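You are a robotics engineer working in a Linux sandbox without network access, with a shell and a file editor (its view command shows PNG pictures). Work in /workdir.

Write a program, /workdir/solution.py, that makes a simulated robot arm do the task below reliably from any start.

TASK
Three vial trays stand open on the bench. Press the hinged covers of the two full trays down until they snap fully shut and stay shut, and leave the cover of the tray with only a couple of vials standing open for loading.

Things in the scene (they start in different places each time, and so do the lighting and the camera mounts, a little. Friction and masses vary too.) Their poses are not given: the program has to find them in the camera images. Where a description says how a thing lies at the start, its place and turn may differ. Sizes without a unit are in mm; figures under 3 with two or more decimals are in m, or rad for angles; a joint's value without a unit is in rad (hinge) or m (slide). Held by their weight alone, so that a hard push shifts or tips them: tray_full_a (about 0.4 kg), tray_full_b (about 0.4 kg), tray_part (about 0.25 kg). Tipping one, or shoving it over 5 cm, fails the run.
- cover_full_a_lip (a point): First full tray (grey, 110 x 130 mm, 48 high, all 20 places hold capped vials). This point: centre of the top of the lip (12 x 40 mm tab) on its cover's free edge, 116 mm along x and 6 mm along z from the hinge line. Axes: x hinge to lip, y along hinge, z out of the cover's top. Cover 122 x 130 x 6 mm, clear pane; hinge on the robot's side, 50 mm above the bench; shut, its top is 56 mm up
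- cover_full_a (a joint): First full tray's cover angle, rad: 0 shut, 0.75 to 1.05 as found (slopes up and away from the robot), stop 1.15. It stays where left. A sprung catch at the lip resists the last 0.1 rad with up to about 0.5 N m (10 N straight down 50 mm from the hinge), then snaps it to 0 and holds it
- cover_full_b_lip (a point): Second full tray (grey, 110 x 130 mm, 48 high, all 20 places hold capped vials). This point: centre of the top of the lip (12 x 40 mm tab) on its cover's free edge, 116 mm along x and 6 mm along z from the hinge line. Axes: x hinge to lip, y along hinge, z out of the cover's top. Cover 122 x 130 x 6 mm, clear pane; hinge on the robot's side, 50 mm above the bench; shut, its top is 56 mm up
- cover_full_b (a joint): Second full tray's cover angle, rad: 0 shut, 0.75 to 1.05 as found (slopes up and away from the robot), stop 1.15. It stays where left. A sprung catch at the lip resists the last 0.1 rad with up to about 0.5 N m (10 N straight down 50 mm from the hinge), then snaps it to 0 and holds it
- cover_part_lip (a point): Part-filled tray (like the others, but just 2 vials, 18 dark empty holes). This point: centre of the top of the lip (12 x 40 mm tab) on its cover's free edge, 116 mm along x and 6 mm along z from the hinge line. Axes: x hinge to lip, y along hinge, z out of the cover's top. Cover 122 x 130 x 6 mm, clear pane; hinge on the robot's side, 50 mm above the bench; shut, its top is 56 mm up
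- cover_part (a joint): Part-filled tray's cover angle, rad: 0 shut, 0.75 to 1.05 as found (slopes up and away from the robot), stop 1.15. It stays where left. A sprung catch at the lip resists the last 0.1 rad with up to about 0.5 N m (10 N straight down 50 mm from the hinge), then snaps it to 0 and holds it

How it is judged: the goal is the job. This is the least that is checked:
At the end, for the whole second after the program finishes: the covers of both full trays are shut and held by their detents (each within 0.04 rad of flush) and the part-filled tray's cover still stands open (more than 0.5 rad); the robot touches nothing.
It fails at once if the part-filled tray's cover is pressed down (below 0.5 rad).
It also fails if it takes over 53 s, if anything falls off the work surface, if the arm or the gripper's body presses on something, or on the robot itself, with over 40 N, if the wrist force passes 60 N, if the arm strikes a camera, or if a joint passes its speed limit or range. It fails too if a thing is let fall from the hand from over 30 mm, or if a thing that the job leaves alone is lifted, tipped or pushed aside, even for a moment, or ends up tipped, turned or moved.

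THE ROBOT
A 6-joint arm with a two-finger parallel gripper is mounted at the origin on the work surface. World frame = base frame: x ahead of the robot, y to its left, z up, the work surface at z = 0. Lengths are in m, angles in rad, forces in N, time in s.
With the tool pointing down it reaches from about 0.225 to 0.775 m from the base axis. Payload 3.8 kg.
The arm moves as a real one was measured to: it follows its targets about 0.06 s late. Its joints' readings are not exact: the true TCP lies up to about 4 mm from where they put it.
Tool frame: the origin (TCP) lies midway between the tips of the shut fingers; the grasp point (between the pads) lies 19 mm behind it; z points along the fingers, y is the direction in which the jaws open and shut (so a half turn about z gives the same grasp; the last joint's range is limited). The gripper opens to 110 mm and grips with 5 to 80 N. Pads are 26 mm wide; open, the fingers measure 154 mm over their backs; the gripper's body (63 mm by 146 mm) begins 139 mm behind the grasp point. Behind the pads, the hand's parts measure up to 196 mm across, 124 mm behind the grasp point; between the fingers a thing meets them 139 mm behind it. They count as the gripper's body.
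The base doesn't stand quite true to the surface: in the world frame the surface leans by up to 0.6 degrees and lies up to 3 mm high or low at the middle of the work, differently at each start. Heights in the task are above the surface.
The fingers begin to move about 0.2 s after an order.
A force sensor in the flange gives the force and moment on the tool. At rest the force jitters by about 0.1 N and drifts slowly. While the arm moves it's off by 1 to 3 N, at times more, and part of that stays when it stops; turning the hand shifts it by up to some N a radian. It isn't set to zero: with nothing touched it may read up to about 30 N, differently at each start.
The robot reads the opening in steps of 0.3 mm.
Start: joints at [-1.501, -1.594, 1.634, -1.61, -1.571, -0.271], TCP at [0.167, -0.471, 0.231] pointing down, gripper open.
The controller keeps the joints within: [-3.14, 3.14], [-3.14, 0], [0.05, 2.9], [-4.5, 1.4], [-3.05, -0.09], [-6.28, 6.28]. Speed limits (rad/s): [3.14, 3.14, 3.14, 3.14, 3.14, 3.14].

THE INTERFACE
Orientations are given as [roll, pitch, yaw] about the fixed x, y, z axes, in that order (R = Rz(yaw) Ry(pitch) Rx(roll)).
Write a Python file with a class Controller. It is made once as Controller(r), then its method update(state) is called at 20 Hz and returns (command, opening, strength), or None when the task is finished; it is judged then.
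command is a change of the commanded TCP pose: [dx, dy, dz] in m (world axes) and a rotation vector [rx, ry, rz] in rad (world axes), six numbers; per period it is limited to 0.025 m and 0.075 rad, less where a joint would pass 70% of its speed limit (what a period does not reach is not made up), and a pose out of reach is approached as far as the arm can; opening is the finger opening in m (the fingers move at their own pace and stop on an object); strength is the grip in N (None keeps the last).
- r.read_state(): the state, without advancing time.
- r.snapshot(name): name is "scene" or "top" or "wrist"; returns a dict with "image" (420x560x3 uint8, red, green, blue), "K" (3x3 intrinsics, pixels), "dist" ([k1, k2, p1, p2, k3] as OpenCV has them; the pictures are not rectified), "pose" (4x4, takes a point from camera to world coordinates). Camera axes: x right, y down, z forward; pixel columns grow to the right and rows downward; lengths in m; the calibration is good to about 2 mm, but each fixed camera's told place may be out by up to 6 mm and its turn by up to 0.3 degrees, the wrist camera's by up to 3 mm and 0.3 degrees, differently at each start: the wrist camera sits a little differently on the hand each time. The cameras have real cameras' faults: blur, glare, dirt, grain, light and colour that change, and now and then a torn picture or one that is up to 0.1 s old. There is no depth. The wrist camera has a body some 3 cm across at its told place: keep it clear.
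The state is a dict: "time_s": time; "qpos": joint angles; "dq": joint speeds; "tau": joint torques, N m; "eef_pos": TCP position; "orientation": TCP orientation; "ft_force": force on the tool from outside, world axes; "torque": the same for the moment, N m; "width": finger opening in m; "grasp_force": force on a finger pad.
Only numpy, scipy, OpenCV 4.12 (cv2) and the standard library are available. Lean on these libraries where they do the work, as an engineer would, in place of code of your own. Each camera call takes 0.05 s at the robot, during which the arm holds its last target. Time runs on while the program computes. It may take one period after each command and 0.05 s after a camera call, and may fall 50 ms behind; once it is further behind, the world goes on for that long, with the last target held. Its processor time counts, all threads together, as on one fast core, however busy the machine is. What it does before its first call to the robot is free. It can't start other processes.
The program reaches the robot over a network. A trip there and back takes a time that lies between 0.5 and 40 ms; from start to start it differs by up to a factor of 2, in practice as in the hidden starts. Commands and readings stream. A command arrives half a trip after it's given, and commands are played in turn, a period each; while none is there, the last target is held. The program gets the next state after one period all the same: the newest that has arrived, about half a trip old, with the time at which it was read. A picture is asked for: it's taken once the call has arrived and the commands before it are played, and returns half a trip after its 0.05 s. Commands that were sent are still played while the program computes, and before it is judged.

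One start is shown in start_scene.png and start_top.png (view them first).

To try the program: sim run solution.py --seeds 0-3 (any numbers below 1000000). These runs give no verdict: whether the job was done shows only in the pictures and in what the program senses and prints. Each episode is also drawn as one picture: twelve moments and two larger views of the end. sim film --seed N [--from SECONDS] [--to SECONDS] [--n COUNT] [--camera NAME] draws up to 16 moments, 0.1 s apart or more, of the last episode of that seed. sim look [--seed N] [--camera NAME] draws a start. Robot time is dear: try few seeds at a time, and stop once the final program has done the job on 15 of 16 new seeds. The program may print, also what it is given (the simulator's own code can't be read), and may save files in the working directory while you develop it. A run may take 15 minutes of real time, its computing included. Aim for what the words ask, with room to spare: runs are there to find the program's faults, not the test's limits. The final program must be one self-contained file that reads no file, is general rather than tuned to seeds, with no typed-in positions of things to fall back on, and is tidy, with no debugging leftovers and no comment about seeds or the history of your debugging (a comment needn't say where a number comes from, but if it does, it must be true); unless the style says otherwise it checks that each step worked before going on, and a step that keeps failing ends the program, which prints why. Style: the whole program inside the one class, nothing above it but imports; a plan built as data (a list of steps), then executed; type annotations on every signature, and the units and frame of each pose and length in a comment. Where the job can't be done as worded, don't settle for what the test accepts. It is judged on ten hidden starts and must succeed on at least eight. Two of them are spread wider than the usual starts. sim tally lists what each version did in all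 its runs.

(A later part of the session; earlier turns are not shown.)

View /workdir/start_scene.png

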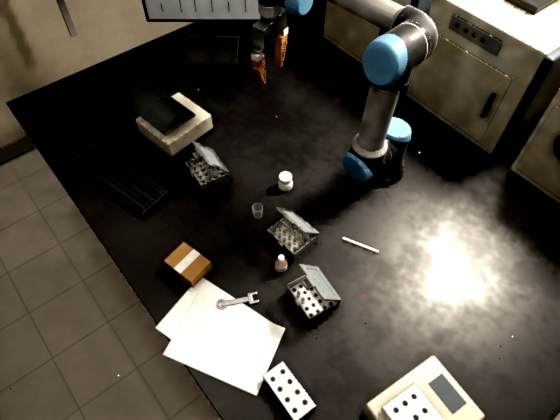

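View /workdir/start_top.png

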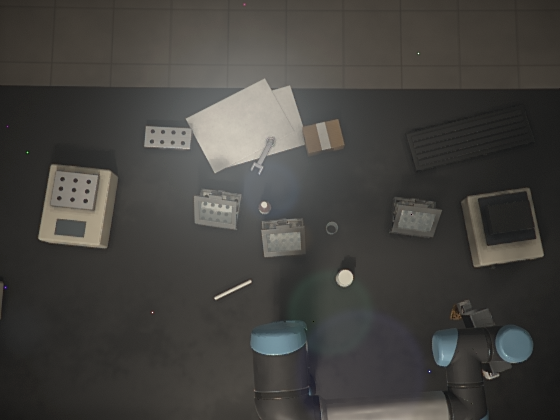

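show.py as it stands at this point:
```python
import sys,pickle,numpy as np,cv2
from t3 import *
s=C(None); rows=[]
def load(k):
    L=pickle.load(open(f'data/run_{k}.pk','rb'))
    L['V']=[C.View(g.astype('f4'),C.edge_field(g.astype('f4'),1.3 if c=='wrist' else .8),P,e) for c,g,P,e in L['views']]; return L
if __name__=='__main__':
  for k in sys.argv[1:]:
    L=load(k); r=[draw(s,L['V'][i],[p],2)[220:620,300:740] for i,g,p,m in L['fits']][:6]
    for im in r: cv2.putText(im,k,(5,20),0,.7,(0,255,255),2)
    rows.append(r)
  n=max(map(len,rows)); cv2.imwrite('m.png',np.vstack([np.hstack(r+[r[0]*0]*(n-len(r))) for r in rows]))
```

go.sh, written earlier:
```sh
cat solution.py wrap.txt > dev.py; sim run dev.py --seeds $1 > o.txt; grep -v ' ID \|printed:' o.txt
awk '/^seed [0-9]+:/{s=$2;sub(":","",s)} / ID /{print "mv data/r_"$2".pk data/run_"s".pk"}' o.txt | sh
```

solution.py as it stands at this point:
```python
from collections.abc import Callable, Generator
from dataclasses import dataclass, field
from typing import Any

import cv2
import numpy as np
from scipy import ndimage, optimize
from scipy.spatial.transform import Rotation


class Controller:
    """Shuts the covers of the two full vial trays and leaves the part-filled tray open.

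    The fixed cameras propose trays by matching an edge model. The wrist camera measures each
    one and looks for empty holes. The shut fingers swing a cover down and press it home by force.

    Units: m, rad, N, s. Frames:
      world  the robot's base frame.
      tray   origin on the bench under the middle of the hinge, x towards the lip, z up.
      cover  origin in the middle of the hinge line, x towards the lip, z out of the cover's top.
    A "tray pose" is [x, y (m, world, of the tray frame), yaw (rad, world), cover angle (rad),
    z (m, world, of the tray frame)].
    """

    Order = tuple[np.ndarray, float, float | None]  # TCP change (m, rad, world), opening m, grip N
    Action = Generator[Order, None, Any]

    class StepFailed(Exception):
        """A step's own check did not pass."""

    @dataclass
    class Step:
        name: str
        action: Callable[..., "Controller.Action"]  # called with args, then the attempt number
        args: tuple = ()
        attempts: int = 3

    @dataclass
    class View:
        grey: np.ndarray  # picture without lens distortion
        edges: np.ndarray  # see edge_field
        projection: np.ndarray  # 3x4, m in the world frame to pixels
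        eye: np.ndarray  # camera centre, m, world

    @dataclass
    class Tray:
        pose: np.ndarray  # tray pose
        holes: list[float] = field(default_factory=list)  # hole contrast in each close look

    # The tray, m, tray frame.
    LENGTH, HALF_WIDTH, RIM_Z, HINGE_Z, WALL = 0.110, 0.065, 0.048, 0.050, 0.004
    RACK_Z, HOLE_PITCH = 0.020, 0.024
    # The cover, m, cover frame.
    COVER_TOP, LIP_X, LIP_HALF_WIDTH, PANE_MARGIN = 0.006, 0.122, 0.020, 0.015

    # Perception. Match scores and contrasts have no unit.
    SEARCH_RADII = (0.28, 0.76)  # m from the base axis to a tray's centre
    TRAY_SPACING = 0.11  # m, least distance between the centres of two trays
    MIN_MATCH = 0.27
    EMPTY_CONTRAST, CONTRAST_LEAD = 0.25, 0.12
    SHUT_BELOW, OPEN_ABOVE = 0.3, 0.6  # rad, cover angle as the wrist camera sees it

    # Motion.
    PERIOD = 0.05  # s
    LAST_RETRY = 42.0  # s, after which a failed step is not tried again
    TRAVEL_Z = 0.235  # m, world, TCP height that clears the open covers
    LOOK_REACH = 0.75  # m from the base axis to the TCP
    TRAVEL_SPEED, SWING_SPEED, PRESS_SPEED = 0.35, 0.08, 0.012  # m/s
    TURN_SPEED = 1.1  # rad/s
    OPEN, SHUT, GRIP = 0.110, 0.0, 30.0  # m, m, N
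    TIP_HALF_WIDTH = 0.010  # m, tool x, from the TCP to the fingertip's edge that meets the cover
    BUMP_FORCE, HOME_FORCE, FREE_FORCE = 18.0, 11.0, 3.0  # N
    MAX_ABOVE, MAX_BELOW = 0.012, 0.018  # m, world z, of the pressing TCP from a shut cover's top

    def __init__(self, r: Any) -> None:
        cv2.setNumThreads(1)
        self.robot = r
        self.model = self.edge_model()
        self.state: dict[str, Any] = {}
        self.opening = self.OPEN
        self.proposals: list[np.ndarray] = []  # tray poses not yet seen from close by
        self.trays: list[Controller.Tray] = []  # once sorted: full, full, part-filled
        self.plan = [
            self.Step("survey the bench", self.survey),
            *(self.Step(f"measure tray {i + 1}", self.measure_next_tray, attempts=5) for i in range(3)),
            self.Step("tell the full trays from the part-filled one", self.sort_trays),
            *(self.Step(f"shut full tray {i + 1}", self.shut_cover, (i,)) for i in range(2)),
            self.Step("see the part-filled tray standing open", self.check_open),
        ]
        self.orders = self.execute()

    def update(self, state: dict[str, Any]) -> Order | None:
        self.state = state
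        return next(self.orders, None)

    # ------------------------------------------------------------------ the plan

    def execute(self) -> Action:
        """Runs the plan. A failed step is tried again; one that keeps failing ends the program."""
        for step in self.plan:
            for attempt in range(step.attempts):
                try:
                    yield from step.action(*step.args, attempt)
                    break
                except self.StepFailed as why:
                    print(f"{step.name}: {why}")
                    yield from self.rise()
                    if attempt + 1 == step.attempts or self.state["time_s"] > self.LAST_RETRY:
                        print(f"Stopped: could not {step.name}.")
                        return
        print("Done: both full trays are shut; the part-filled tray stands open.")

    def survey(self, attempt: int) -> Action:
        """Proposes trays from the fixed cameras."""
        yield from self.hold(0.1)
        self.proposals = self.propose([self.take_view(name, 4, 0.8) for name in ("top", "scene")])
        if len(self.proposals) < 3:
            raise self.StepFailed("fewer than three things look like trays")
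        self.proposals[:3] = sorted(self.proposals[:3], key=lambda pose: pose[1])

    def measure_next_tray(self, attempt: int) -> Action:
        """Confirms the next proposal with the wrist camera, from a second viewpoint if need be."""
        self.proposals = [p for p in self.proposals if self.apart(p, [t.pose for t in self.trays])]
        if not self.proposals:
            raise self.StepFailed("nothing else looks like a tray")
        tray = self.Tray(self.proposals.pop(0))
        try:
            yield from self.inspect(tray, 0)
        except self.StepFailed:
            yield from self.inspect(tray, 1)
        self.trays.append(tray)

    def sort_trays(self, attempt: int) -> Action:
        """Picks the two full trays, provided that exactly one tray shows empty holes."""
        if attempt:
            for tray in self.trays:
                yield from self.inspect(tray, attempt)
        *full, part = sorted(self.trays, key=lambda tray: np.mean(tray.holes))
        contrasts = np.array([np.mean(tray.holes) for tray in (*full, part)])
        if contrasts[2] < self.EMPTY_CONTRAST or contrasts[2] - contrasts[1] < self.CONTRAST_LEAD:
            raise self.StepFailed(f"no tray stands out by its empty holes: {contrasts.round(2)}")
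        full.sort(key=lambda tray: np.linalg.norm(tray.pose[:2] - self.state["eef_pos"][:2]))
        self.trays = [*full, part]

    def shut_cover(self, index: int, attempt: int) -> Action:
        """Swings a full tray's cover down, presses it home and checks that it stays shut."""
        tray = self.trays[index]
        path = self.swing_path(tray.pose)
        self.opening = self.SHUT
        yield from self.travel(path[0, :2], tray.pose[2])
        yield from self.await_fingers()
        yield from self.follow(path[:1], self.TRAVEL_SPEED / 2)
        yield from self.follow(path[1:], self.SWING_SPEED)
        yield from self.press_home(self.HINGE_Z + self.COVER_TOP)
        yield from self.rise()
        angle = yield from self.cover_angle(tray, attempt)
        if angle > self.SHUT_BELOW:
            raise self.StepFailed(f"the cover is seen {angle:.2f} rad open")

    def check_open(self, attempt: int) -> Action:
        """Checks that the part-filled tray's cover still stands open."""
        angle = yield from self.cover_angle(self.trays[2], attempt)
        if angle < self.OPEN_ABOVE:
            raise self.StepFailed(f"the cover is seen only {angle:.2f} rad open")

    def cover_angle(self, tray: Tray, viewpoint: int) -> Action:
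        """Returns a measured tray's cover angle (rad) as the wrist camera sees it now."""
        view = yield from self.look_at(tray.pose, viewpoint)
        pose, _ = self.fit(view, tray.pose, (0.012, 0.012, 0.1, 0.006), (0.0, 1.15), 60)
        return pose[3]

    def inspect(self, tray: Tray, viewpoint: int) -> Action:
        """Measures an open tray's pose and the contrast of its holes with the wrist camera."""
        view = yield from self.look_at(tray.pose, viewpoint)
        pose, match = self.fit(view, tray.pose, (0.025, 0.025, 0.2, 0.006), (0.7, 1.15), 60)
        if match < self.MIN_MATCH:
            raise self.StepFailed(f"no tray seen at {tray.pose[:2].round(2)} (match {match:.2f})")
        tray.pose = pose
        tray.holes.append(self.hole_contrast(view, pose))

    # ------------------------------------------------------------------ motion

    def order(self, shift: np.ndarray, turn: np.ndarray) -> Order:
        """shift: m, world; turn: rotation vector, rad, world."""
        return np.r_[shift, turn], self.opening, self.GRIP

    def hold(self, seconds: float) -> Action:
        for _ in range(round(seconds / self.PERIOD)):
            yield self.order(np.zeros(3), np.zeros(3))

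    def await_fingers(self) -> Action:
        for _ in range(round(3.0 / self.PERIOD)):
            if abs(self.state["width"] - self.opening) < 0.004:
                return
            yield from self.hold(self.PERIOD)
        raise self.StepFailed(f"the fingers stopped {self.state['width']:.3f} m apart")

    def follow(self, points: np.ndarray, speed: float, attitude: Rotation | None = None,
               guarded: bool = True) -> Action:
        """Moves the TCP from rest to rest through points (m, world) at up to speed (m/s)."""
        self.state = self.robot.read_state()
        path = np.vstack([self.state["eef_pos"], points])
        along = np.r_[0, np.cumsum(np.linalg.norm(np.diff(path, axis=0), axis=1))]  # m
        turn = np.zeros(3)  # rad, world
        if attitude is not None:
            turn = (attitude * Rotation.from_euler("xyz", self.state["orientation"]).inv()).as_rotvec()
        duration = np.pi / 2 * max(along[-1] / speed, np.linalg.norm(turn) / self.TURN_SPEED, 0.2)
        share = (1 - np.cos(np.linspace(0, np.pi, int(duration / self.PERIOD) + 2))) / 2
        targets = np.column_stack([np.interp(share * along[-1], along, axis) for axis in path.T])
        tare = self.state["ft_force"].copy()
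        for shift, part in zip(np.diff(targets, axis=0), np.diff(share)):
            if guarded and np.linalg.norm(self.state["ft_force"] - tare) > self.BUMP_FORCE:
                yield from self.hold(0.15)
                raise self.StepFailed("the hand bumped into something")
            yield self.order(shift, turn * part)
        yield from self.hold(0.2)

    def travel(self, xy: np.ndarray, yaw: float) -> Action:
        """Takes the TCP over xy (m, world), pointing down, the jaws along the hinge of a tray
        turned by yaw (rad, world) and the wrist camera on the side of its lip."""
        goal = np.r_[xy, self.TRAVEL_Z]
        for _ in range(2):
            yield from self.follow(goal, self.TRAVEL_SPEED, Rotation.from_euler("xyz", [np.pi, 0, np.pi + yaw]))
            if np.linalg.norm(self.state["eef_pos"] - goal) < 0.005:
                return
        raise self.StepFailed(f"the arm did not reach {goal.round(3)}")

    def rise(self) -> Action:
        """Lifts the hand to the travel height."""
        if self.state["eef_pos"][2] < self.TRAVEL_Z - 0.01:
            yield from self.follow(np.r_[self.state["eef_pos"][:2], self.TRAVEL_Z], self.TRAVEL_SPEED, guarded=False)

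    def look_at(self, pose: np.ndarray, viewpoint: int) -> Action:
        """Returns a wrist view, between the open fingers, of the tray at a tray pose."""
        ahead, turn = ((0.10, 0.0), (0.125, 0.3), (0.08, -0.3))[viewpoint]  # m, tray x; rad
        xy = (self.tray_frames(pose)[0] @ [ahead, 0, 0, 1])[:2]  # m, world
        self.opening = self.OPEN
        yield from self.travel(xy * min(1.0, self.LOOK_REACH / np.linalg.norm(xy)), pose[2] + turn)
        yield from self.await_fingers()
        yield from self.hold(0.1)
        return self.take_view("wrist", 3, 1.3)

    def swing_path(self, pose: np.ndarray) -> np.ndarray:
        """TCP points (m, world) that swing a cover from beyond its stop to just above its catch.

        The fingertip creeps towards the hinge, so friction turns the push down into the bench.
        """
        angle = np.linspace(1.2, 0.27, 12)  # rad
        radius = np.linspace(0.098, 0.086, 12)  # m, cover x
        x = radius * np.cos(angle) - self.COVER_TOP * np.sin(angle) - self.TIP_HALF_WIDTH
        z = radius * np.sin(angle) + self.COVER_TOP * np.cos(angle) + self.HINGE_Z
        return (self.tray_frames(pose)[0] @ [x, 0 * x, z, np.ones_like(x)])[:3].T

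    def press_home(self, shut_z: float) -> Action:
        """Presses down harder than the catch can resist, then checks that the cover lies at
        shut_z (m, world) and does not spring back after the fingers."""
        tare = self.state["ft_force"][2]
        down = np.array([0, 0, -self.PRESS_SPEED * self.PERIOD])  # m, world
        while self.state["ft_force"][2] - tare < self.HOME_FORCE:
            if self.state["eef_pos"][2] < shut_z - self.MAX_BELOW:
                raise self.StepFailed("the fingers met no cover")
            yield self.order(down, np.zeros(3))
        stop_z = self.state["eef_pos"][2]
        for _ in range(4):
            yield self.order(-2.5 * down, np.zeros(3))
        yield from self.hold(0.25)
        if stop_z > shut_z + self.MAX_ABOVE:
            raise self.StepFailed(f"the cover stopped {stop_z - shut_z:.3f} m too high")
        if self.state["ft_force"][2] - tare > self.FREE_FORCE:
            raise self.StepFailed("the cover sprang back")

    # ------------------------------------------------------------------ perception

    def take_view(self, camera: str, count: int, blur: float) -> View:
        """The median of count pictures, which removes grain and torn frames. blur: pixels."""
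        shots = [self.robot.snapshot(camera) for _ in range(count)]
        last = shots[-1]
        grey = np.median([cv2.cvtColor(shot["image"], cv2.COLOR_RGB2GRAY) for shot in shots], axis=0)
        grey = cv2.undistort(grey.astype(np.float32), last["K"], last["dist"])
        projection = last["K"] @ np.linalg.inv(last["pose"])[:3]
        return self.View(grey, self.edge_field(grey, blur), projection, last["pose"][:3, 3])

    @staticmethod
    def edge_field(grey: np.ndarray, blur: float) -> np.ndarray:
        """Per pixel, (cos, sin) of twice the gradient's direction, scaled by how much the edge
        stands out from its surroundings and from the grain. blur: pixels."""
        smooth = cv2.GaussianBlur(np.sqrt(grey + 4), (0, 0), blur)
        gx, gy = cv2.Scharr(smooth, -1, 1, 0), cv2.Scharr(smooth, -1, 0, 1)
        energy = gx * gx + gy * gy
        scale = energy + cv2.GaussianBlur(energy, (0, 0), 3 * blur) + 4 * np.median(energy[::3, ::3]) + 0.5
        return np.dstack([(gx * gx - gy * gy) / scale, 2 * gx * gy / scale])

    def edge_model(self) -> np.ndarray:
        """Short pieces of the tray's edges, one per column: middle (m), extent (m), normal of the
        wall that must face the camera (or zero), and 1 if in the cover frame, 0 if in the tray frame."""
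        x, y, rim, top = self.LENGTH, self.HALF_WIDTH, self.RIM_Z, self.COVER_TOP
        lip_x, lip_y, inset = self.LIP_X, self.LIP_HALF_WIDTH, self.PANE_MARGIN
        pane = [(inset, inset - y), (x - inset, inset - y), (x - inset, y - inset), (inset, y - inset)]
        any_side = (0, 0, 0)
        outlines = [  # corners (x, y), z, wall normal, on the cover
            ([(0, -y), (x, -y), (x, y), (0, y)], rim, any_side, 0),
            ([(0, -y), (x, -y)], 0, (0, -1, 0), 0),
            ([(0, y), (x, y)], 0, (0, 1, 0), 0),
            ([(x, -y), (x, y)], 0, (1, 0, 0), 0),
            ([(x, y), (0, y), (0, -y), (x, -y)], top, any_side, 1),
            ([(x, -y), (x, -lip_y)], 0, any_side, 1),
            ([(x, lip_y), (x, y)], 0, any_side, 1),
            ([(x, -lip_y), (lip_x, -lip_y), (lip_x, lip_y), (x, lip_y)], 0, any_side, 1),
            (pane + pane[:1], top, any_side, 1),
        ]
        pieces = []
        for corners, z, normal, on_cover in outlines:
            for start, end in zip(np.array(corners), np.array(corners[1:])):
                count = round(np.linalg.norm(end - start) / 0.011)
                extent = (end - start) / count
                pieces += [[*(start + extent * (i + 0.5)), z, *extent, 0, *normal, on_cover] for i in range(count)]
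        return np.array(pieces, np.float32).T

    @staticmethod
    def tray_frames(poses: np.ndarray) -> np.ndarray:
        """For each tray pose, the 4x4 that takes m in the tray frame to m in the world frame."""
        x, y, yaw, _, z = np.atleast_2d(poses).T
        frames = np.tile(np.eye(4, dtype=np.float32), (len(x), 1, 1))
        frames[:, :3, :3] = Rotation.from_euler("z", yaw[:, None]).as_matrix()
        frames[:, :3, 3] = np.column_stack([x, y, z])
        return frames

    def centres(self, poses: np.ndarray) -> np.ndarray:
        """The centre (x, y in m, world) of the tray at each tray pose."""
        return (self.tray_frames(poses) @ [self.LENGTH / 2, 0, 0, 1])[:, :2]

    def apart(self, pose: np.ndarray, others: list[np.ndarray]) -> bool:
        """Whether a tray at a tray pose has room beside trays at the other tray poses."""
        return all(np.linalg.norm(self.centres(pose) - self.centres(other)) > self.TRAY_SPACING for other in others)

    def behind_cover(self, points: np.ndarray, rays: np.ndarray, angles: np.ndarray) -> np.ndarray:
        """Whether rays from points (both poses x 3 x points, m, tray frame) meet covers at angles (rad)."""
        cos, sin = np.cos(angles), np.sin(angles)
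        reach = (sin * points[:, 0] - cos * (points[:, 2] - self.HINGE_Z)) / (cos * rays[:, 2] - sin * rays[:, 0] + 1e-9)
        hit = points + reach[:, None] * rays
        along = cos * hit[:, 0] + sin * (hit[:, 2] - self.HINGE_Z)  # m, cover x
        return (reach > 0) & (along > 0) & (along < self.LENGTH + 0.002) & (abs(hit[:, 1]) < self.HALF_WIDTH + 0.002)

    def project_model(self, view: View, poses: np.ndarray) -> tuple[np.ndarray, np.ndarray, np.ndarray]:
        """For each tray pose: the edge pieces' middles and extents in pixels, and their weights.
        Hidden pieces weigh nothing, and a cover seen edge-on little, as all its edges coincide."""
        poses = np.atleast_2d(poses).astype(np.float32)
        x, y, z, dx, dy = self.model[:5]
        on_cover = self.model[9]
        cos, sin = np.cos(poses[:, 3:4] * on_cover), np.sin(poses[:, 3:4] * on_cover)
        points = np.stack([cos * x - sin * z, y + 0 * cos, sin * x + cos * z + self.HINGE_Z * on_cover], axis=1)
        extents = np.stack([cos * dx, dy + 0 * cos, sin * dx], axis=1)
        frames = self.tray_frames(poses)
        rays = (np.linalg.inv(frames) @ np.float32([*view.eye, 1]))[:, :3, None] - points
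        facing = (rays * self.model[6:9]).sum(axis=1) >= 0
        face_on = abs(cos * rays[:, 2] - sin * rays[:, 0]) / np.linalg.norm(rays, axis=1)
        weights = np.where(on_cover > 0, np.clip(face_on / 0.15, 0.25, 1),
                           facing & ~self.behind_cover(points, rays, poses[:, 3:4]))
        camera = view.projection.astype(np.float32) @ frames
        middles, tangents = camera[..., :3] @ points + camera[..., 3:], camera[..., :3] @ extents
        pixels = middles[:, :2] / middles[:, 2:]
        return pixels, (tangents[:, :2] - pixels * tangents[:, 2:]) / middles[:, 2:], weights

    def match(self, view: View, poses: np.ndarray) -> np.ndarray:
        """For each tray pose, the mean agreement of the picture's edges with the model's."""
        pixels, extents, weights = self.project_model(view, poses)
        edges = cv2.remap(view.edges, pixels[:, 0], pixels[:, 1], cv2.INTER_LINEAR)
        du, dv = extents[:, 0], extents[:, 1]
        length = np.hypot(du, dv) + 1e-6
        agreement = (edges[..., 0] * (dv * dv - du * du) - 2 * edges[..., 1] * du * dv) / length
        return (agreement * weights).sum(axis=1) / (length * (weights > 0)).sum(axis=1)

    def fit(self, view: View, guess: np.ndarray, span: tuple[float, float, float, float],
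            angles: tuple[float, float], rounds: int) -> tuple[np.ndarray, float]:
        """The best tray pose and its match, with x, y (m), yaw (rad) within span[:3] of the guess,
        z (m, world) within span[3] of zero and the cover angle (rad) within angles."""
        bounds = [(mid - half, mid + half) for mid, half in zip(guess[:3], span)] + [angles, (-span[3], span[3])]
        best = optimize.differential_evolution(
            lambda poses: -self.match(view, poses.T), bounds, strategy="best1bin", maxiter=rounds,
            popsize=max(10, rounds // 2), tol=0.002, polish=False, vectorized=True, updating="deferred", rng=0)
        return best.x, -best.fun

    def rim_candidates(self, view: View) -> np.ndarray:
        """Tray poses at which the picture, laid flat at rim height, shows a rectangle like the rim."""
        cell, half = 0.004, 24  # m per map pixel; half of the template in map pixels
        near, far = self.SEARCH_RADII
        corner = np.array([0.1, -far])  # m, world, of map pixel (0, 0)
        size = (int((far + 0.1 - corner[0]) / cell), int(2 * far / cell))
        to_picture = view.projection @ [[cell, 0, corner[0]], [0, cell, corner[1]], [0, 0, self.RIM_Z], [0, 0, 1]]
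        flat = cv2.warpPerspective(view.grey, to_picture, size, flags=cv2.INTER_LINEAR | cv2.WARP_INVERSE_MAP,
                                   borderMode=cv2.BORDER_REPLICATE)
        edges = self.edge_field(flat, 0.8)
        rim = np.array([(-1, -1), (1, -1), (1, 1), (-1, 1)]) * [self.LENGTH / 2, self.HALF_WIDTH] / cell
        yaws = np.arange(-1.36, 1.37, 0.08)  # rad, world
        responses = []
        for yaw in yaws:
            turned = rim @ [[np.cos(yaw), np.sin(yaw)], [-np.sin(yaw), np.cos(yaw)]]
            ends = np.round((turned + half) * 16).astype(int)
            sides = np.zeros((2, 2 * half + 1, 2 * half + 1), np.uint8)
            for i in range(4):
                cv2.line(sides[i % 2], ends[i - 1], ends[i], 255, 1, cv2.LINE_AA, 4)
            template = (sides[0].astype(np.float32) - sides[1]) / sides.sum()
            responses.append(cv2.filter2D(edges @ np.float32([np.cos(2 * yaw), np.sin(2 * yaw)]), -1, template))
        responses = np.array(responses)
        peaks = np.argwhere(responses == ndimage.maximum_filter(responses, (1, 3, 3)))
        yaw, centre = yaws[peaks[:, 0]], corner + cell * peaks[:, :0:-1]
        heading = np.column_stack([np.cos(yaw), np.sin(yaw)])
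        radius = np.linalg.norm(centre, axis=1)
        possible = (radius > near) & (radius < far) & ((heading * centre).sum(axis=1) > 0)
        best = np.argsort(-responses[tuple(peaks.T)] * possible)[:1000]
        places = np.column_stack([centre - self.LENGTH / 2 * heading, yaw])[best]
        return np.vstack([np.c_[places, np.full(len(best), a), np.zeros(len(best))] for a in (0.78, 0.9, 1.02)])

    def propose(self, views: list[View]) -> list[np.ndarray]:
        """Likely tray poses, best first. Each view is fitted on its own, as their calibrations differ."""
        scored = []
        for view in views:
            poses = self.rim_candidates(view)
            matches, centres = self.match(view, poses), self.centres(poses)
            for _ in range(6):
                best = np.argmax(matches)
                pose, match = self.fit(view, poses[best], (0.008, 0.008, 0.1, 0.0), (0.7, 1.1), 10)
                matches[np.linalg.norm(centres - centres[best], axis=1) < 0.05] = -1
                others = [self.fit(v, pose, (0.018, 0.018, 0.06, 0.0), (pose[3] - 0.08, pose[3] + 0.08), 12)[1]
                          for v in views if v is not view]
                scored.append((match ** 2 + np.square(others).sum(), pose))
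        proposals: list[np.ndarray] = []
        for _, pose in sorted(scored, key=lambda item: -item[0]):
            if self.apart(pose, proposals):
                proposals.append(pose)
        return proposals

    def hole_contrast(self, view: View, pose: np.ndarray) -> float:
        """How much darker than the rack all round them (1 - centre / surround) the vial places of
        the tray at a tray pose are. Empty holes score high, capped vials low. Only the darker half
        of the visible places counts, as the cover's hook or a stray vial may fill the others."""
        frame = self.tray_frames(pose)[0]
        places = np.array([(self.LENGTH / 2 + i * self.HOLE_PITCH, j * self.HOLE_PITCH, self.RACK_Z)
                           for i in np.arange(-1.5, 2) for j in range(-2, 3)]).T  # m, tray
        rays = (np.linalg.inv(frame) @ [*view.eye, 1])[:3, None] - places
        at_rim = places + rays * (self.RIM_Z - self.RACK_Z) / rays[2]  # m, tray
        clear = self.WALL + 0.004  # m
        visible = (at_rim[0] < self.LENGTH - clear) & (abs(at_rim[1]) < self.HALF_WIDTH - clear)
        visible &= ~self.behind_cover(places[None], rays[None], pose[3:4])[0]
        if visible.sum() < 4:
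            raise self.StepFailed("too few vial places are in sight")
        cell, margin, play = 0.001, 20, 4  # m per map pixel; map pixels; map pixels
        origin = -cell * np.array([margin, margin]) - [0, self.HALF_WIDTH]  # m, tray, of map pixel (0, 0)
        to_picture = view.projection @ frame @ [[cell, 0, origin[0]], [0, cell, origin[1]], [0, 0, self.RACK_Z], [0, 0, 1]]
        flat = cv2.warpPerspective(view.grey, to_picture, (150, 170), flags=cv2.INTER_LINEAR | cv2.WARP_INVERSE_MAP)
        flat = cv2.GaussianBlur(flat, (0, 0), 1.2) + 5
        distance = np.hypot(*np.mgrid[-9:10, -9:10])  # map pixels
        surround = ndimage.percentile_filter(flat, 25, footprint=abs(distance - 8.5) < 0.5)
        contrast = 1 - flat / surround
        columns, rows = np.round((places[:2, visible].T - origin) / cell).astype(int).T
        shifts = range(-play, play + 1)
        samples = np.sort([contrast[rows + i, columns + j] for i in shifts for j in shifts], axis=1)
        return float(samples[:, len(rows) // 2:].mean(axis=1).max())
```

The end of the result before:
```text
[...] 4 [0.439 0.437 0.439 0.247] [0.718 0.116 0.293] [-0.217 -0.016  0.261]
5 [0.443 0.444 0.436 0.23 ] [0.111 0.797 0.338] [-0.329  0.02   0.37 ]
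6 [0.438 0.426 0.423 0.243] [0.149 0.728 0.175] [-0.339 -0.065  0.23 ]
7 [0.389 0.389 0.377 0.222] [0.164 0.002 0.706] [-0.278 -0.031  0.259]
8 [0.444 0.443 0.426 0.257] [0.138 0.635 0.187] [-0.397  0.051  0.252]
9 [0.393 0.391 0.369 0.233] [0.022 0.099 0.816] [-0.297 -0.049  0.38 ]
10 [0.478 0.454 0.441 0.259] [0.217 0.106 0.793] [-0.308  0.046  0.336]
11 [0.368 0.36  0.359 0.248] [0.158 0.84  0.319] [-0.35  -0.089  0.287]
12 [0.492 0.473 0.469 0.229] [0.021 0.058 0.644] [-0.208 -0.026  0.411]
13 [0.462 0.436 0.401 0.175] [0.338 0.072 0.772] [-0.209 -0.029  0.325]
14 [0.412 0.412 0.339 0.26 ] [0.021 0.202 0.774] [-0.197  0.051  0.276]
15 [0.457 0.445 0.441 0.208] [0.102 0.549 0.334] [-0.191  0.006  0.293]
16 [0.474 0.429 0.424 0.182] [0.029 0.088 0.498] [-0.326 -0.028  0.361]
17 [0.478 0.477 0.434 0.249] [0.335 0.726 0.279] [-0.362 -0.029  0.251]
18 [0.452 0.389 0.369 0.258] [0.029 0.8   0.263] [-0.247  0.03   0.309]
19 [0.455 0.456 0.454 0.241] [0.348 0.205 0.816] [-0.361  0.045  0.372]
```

```bash
cd /workdir; python3 - <<'E'
s=open('solution.py').read()
def rep(a,b):
    global s
    assert s.count(a)==1,a
    s=s.replace(a,b)
rep('''        holes: list[float] = field(default_factory=list)  # hole contrast in each close look
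''','''        support: float  # its match in the fixed cameras
        holes: list[float] = field(default_factory=list)  # hole contrast in each view into it
''')
rep('''    MIN_MATCH = 0.27
    EMPTY_CONTRAST, CONTRAST_LEAD = 0.25, 0.12
''','''    MIN_MATCH = 0.32  # mean of the wrist camera's match and the fixed cameras'
    EMPTY_CONTRAST, CONTRAST_LEAD = 0.2, 0.1
''')
rep("18.0, 11.0, 3.0","25.0, 11.0, 3.0")
rep('''        self.proposals: list[np.ndarray] = []  # tray poses not yet seen from close by
''','''        self.scene: Controller.View | None = None
        self.proposals: list[Controller.Tray] = []  # not yet seen from close by
''')
rep('''        self.proposals = self.propose([self.take_view(name, 4, 0.8) for name in ("top", "scene")])
''','''        self.scene = self.take_view("scene", 4, 0.8)
        self.proposals = self.propose([self.take_view("top", 4, 0.8), self.scene])
''')
rep("key=lambda pose: pose[1])","key=lambda tray: tray.pose[1])")
rep("self.apart(p, [t.pose for t in self.trays])","self.apart(p, self.trays)")
rep("self.Tray(self.proposals.pop(0))","self.proposals.pop(0)")
rep('''        self.trays.append(tray)
''','''        angles = (tray.pose[3] - 0.1, tray.pose[3] + 0.1)  # rad
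        scene_pose, _ = self.fit(self.scene, tray.pose, (0.02, 0.02, 0.06, 0.0), angles, 20)
        contrast = self.hole_contrast(self.scene, scene_pose)
        if contrast is not None:
            tray.holes.append(contrast)
        self.trays.append(tray)
''')
rep('''        """Confirms the next proposal with the wrist camera, from a second viewpoint if need be."""''',
'''        """Confirms the next proposal with the wrist camera, from a second viewpoint if need be,
        and adds what the scene camera saw of its holes."""''')
rep('''        pose, _ = self.fit(view, tray.pose, (0.012, 0.012, 0.1, 0.006), (0.0, 1.15), 60)
        return pose[3]
''','''        fits = [self.fit(view, tray.pose, (0.012, 0.012, 0.1, 0.006), angles, 40) for angles in ((0, 0.5), (0.5, 1.15))]
        tray.pose, _ = max(fits, key=lambda fit: fit[1])
        return tray.pose[3]
''')
rep('''"""Returns a measured tray's cover angle (rad) as the wrist camera sees it now."""''','''"""Measures a known tray anew with the wrist camera and returns its cover angle (rad)."""''')
rep('''        if match < self.MIN_MATCH:
''','''        if (match + tray.support) / 2 < self.MIN_MATCH:
''')
rep('''        tray.pose = pose
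        tray.holes.append(self.hole_contrast(view, pose))
''','''        contrast = self.hole_contrast(view, pose)
        if contrast is None:
            raise self.StepFailed("too few vial places are in sight")
        tray.pose = pose
        tray.holes.append(contrast)
''')
rep('''    def apart(self, pose: np.ndarray, others: list[np.ndarray]) -> bool:
        """Whether a tray at a tray pose has room beside trays at the other tray poses."""
        return all(np.linalg.norm(self.centres(pose) - self.centres(other)) > self.TRAY_SPACING for other in others)
''','''    def apart(self, tray: Tray, others: list[Tray]) -> bool:
        """Whether a tray has room beside the others."""
        centre = self.centres(tray.pose)
        return all(np.linalg.norm(centre - self.centres(other.pose)) > self.TRAY_SPACING for other in others)
''')
rep('''-> list[np.ndarray]:
        """Likely tray poses, best first.''','''-> list[Tray]:
        """Likely trays, best first.''')
rep("        scored = []\n","        candidates = []\n")
rep('''                scored.append((match ** 2 + np.square(others).sum(), pose))
        proposals: list[np.ndarray] = []
        for _, pose in sorted(scored, key=lambda item: -item[0]):
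            if self.apart(pose, proposals):
                proposals.append(pose)
''','''                candidates.append(self.Tray(pose, np.sqrt(np.mean(np.square([match, *others])))))
        proposals: list[Controller.Tray] = []
        for tray in sorted(candidates, key=lambda tray: -tray.support):
            if self.apart(tray, proposals):
                proposals.append(tray)
''')
rep("pose: np.ndarray) -> float:","pose: np.ndarray) -> float | None:")
rep('''may fill the others."""''','''may fill the others.
        None if too few places are in sight."""''')
rep('''        if visible.sum() < 4:
            raise self.StepFailed("too few vial places are in sight")
''','''        if visible.sum() < 4:
            return None
''')
open('solution.py','w').write(s)
w=open('wrap.txt').read()
w=w.replace("print('   holes %.3f' % h)","print('   holes', h and round(h,2))").replace("r > 30","r > 50")
w=w.replace("    def press_home","""    def cover_angle(s, t, vp):
        g = t.pose; a = yield from super().cover_angle(t, vp)
        print('check', t.pose, 'd', (t.pose - g)[:3]); s.log['fits'].append((len(s.log['views']) - 1, g, t.pose, 0)); return a
    def survey(s, a):
        yield from super().survey(a); print('support', np.array([t.support for t in s.proposals]))
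    def press_home""")
open('wrap.txt','w').write(w)
E
sh go.sh 0; sh go.sh 100-103
```

```text
seed 0: ran (30.92 s, 0.91 s of it while the program computed)
  peaks (forces smoothed over 0.04 s; joint_speed as a share of its limit): {'wrist_N': 15.3, 'joint_speed': 0.28}
    support [0.419 0.469 0.414 0.253 0.21  0.157 0.125]
    fit t=3.5 [ 0.542 -0.302 -0.686  0.785  0.006] 0.424 d [ 0.011 -0.001  0.001]
       holes 0.04
       holes 0.09
    fit t=5.5 [ 0.468 -0.028 -0.325  0.99   0.006] 0.452 d [ 0.011 -0.     0.028]
       holes 0.03
       holes 0.1
    fit t=7.3 [ 0.436  0.223 -0.441  0.835  0.006] 0.409 d [ 0.012 -0.    -0.005]
       holes 0.37
       holes 0.66
    press zmin 0.0536 Fpeak 13.7 Fend -2.9
    check [ 0.469 -0.028 -0.326  0.     0.006] d [ 0.001  0.    -0.001]
    press zmin 0.0515 Fpeak 12.4 Fend -2.1
    check [ 0.543 -0.302 -0.685  0.01   0.006] d [ 0.001 -0.     0.001]
    check [ 0.436  0.223 -0.441  0.833  0.006] d [ 0. -0.  0.]
    Done: both full trays are shut; the part-filled tray stands open.
seed 0 drawn, picture: /workdir/pics/film_30_0.png
1 run
seed 100: ran (32.58 s, 0.97 s of it while the program computed)
  peaks (forces smoothed over 0.04 s; joint_speed as a share of its limit): {'wrist_N': 15.8, 'joint_speed': 0.34}
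    support [0.396 0.394 0.344 0.198 0.162 0.136 0.13  0.115]
    fit t=3.2 [ 0.434 -0.404 -0.242  0.958  0.   ] 0.489 d [ 0.  0. -0.]
       holes 0.06
       holes 0.05
    fit t=5.9 [ 0.436  0.077 -0.374  0.905  0.002] 0.551 d [ 0.001  0.01  -0.024]
       holes 0.51
       holes 0.72
    fit t=7.8 [0.509 0.304 0.315 0.921 0.002] 0.498 d [ 0.005  0.01  -0.   ]
       holes 0.04
       holes 0.0
    press zmin 0.0495 Fpeak 14.3 Fend -2.3
    check [ 0.509  0.304  0.327  0.032 -0.003] d [ 0.    -0.     0.012]
    press zmin 0.0504 Fpeak 13.7 Fend -2.9
    check [ 0.435 -0.404 -0.236  0.056 -0.005] d [ 0.001 -0.     0.006]
    check [ 0.436  0.077 -0.375  0.905  0.001] d [-0.  0. -0.]
    Done: both full trays are shut; the part-filled tray stands open.
seed 101: ran (30.96 s, 0.91 s of it while the program computed)
  peaks (forces smoothed over 0.04 s; joint_speed as a share of its limit): {'wrist_N': 16.21, 'joint_speed': 0.27}
    support [0.449 0.451 0.429 0.175 0.169 0.132]
    fit t=3.3 [ 0.426 -0.261 -0.33   0.773 -0.001] 0.513 d [-0.    -0.001 -0.01 ]
       holes 0.1
       holes 0.27
    fit t=5.5 [ 0.5    0.061  0.107  1.012 -0.   ] 0.433 d [-0.004 -0.004  0.024]
       holes 0.13
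       holes 0.1
    fit t=7.2 [ 0.454  0.289  0.141  0.933 -0.004] 0.544 d [-0.001  0.002 -0.009]
       holes 0.56
       holes 0.82
    press zmin 0.0493 Fpeak 13.0 Fend -2.8
    check [ 0.501  0.062  0.106  0.073 -0.006] d [ 0.001  0.002 -0.001]
    press zmin 0.0500 Fpeak 13.5 Fend -3.5
    check [ 0.427 -0.262 -0.329  0.078 -0.003] d [ 0.001 -0.001  0.001]
    check [ 0.454  0.288  0.147  0.934 -0.004] d [-0.    -0.     0.006]
    Done: both full trays are shut; the part-filled tray stands open.
seed 102: ran (34.0 s, 0.84 s of it while the program computed)
  peaks (forces smoothed over 0.04 s; joint_speed as a share of its limit): {'wrist_N': 15.6, 'joint_speed': 0.26}
    support [0.379 0.38  0.378 0.206 0.201 0.156 0.151 0.138]
    fit t=3.6 [ 0.542 -0.38  -0.179  1.018 -0.006] 0.399 d [-0.    -0.011 -0.037]
       holes 0.12
       holes 0.62
    fit t=6.0 [ 0.596 -0.029  0.113  0.905 -0.006] 0.462 d [ 0.001 -0.004 -0.027]
       holes 0.1
       holes 0.56
    fit t=8.6 [ 0.379  0.382 -0.05   1.039 -0.006] 0.485 d [-0.004 -0.005 -0.01 ]
       holes 0.38
       holes 0.85
    press zmin 0.0489 Fpeak 13.6 Fend -2.9
    check [ 0.6   -0.028  0.11   0.084 -0.006] d [ 0.003  0.001 -0.003]
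    press zmin 0.0465 Fpeak 13.2 Fend -2.3
    check [ 0.544 -0.379 -0.189  0.087 -0.006] d [ 0.003  0.001 -0.009]
    check [ 0.379  0.381 -0.047  1.039 -0.006] d [-0.    -0.001  0.004]
    Done: both full trays are shut; the part-filled tray stands open.
seed 103: ran (30.62 s, 1.18 s of it while the program computed)
  peaks (forces smoothed over 0.04 s; joint_speed as a share of its limit): {'wrist_N': 16.13, 'joint_speed': 0.3}
    support [0.43  0.438 0.446 0.191]
    fit t=3.5 [ 0.361 -0.22  -0.024  0.989  0.003] 0.456 d [-0.001 -0.016 -0.011]
       holes 0.09
       holes 0.07
    fit t=5.3 [ 0.61  -0.104 -0.196  0.792 -0.006] 0.483 d [-0.    -0.016 -0.01 ]
       holes 0.51
       holes 0.75
    fit t=7.9 [ 0.426  0.292 -0.16   0.879 -0.002] 0.493 d [-0.001  0.002  0.01 ]
       holes 0.07
       holes 0.2
    press zmin 0.0487 Fpeak 14.4 Fend -2.3
    check [ 0.426  0.292 -0.158  0.001  0.003] d [0.    0.    0.002]
    press zmin 0.0483 Fpeak 14.1 Fend -3.1
    check [ 0.36  -0.221 -0.027  0.007  0.   ] d [-0.001 -0.001 -0.003]
    check [ 0.611 -0.104 -0.195  0.79  -0.005] d [ 0.    -0.     0.001]
    Done: both full trays are shut; the part-filled tray stands open.
seed 100 drawn, picture: /workdir/pics/film_34_100.png
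seed 101 drawn, picture: /workdir/pics/film_34_101.png
seed 102 drawn, picture: /workdir/pics/film_34_102.png
seed 103 drawn, picture: /workdir/pics/film_34_103.png
4 run
```

View /workdir/pics/film_34_102.png

```bash
cd /workdir; python3 show.py 100 101 102 103; python3 -c "
from show import *
L=load(102); cv2.imwrite('m2.png',draw(s,L['V'][0],[f[2] for f in L['fits'][:3]],3)[300:1100,350:1250])"
```

View /workdir/m.png

View /workdir/m2.png

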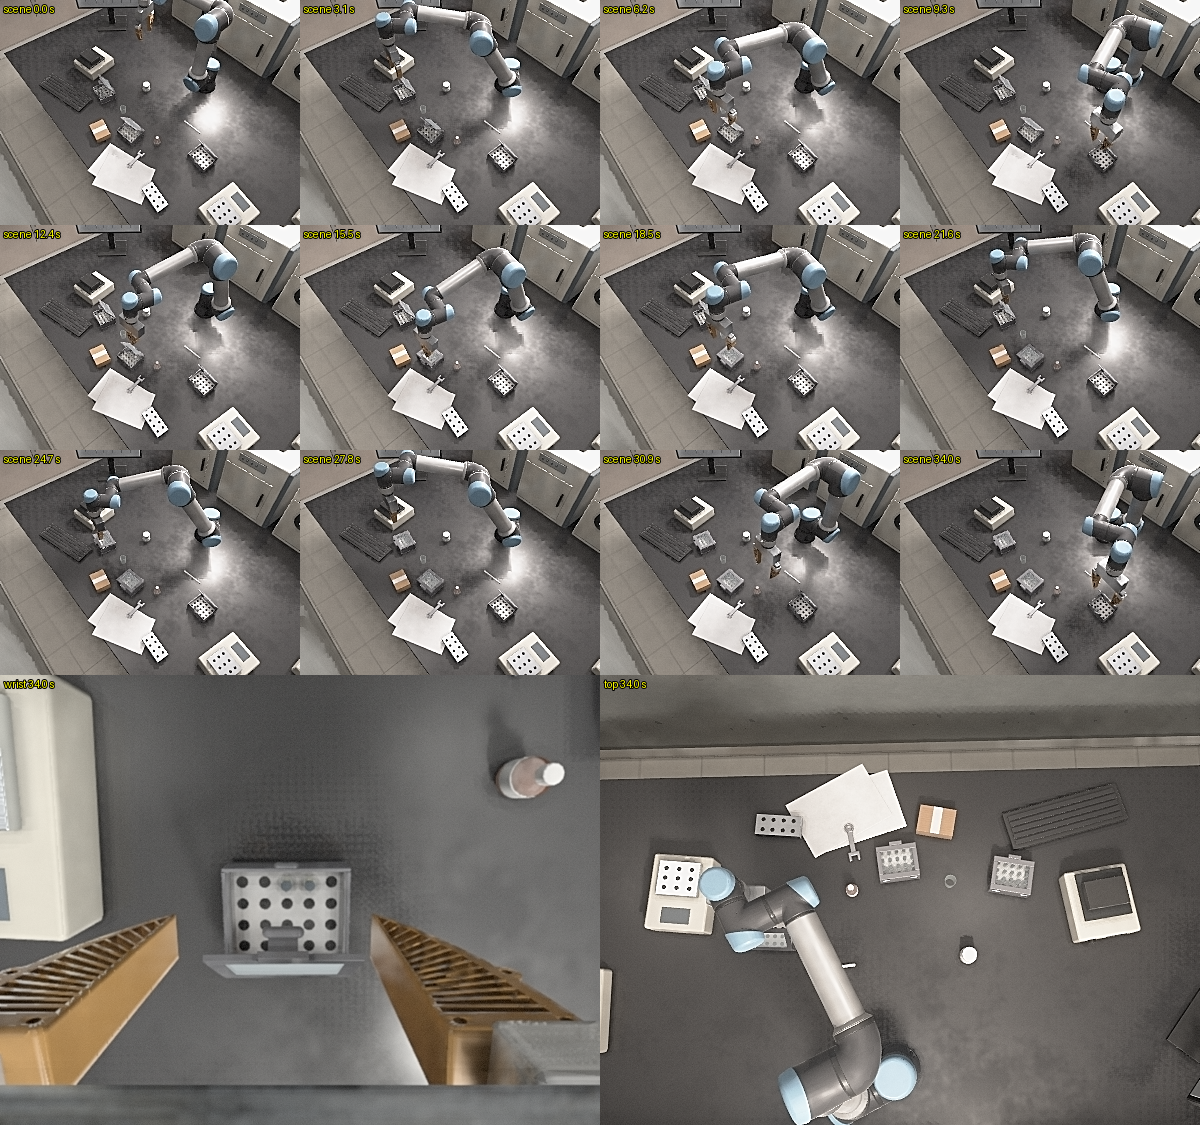

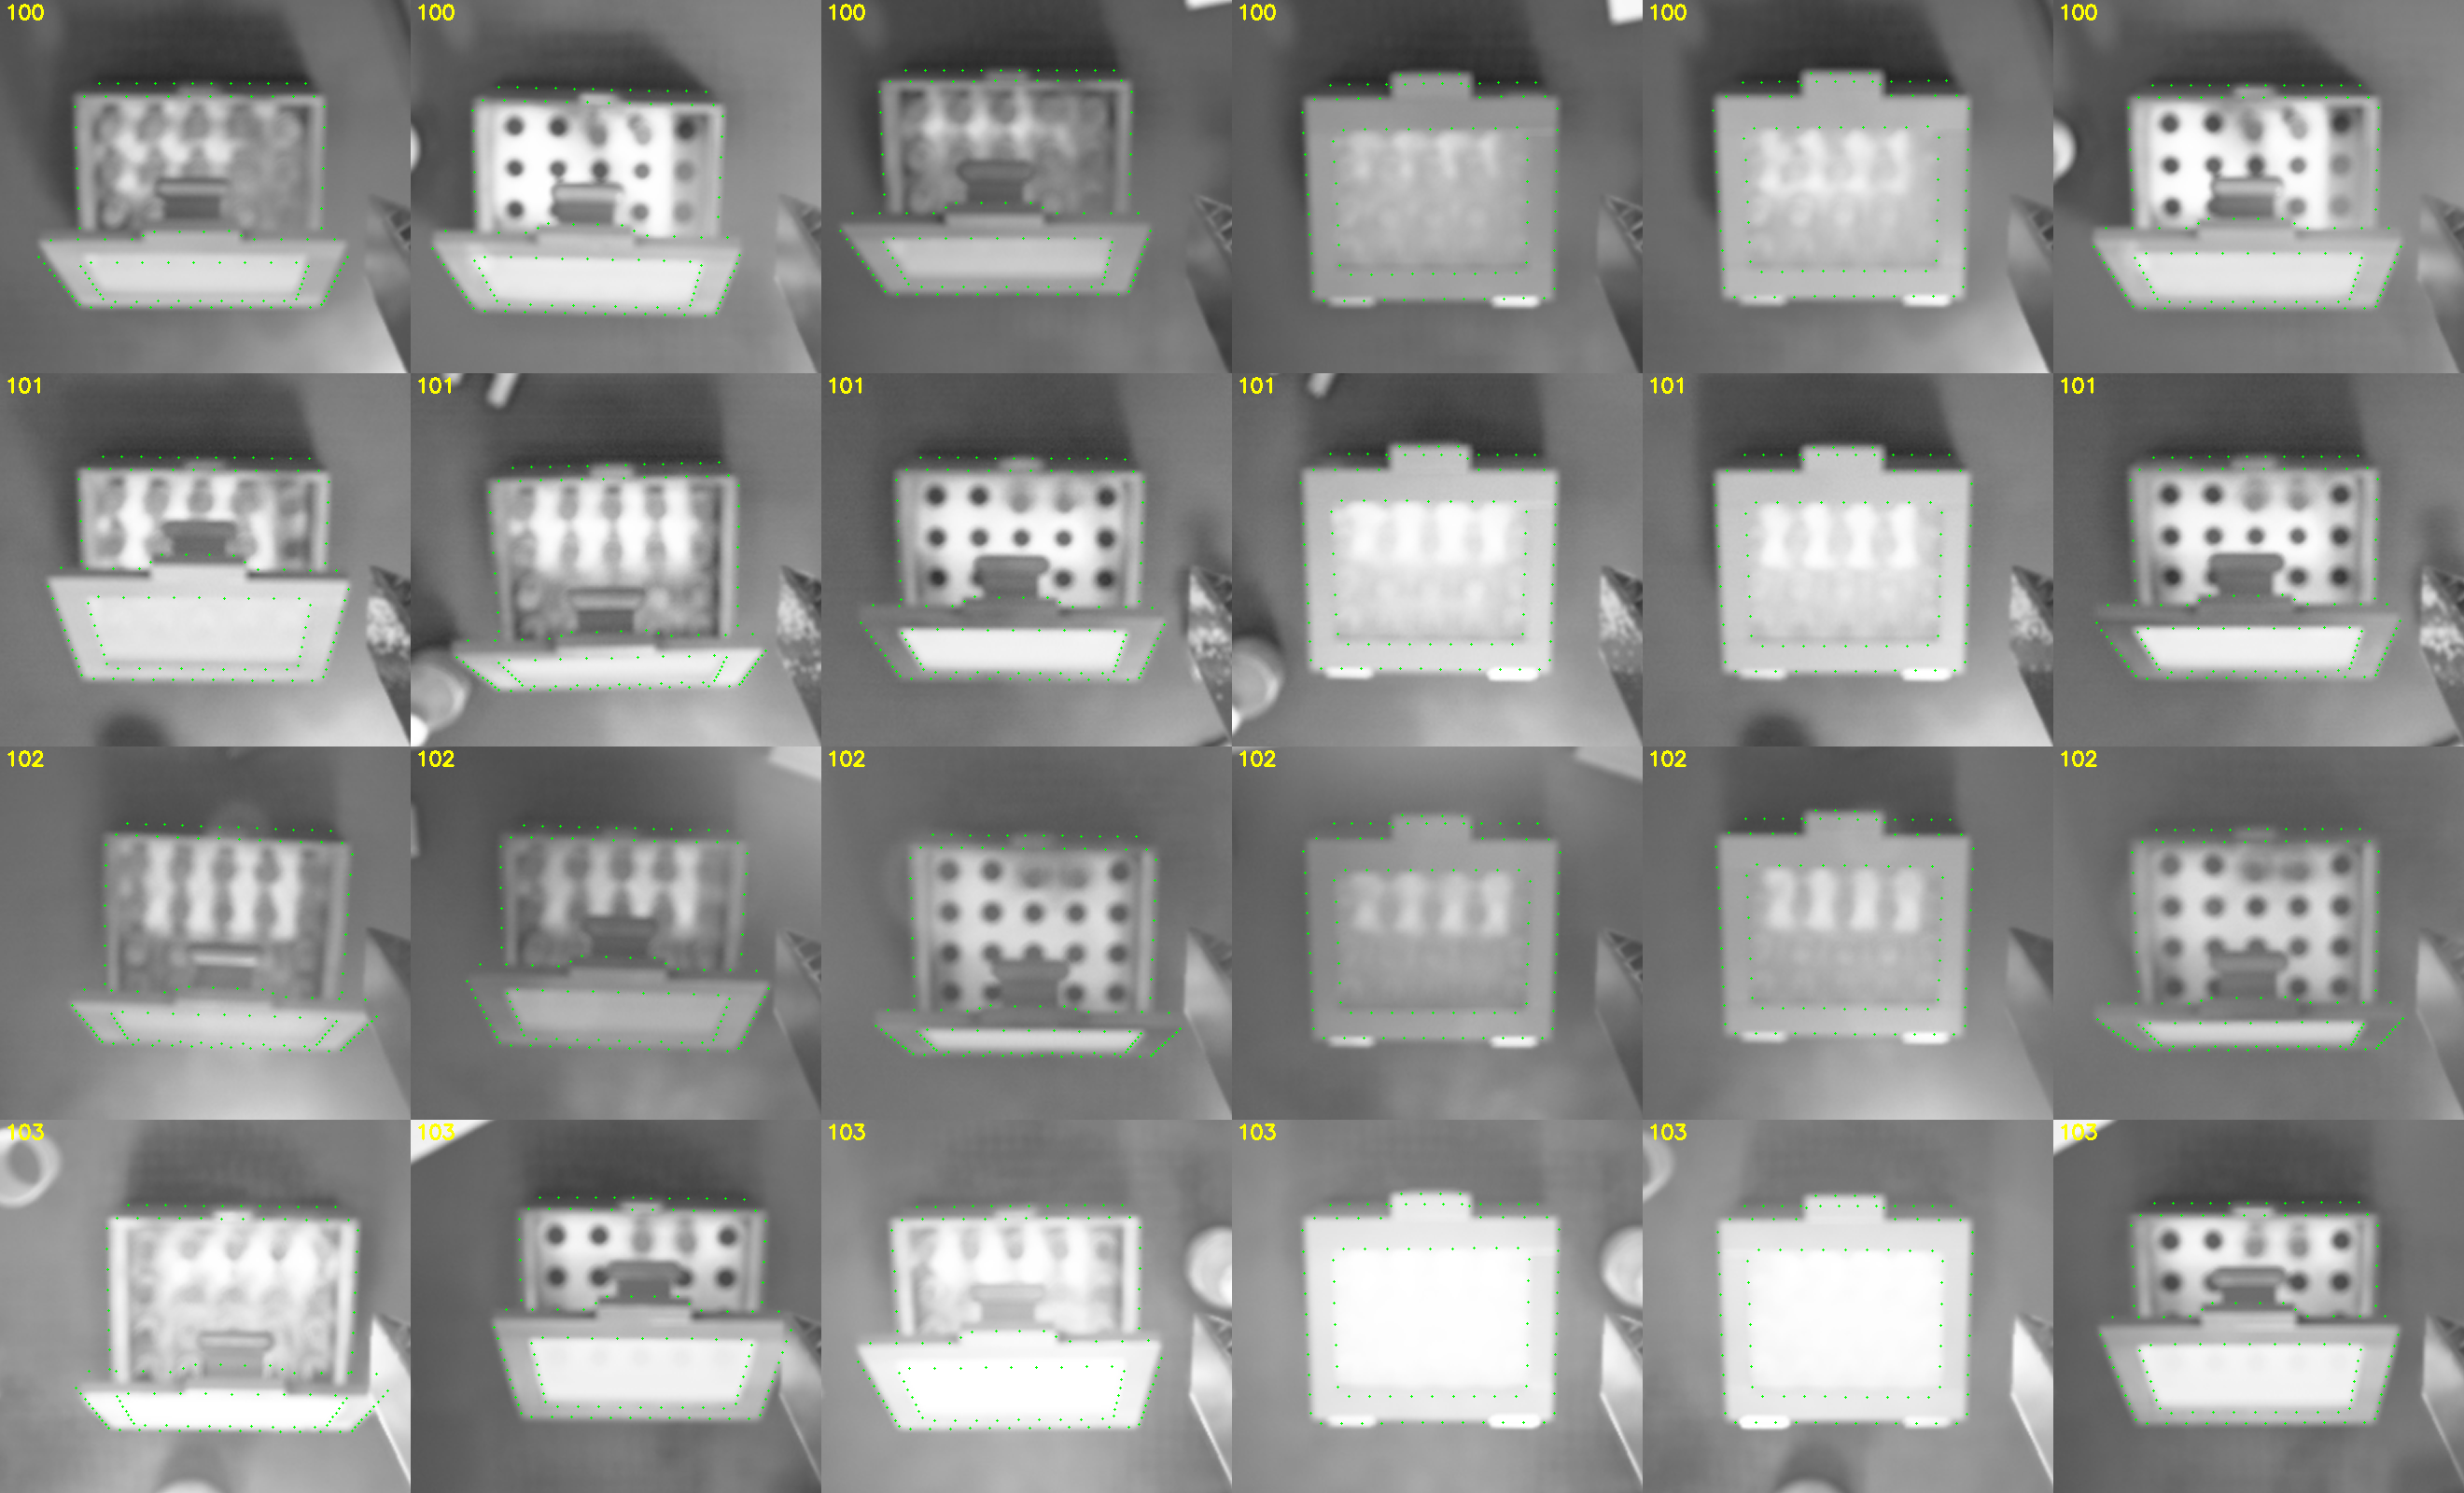

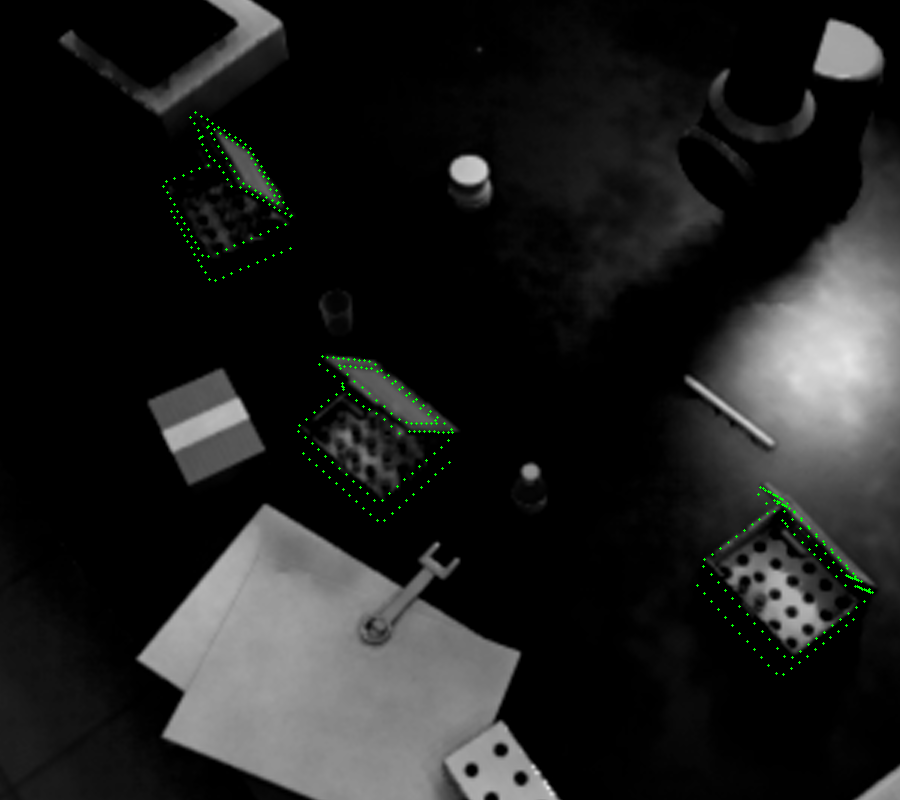

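```bash
cd /workdir; sed -i 's/flat = cv2.GaussianBlur(flat, (0, 0), 1.2) + 5/flat = cv2.GaussianBlur(flat, (0, 0), 1.2) + self.BLACK_LEVEL/; s/^    EMPTY_CONTRAST, CONTRAST_LEAD = .*/&\n    BLACK_LEVEL = 40  # grey levels added before a contrast is taken, so that deep shade has little/' solution.py
cat > t5.py <<'E'
from show import *
for k in [1,7,11,9,12,14,0,100,101,102,103]:
    L=load(k); sc=L['V'][[v[0] for v in L['views']].index('scene')]; P=[]
    for i,g,p,m in L['fits'][:3]:
        q,_=s.fit(L['V'][i],g,(.025,.025,.2,.006),(.7,1.15),60); P.append((L['V'][i],q,s.fit(sc,q,(.02,.02,.06,0),(q[3]-.1,q[3]+.1),20)[0]))
    o=[]
    for b in (5,40,80):
        s.BLACK_LEVEL=b; h=np.array([[s.hole_contrast(v,q),s.hole_contrast(sc,r) or np.nan] for v,q,r in P]); o.append(np.sort(np.nanmean(h,1)))
    print(k,*o)
E
OMP_NUM_THREADS=1 python3 t5.py
```

```text
1 [0.051 0.142 0.583] [0.042 0.115 0.498] [0.035 0.095 0.428]
7 [0.028 0.142 0.624] [0.021 0.067 0.409] [0.017 0.051 0.318]
11 [0.111 0.208 0.678] [0.088 0.163 0.548] [0.071 0.132 0.458]
9 [0.064 0.085 0.616] [0.054 0.067 0.489] [0.046 0.053 0.407]
12 [0.04  0.085 0.622] [0.032 0.068 0.527] [0.026 0.056 0.451]
14 [0.072 0.142 0.601] [0.058 0.113 0.505] [0.048 0.092 0.428]
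0 [0.06  0.065 0.512] [0.051 0.055 0.439] [0.044 0.047 0.379]
100 [0.022 0.055 0.6  ] [0.017 0.029 0.377] [0.014 0.023 0.289]
101 [0.131 0.186 0.689] [0.109 0.154 0.561] [0.091 0.129 0.467]
102 [0.332 0.37  0.617] [0.147 0.171 0.453] [0.097 0.115 0.359]
103 [0.083 0.14  0.63 ] [0.071 0.116 0.532] [0.061 0.098 0.452]
```

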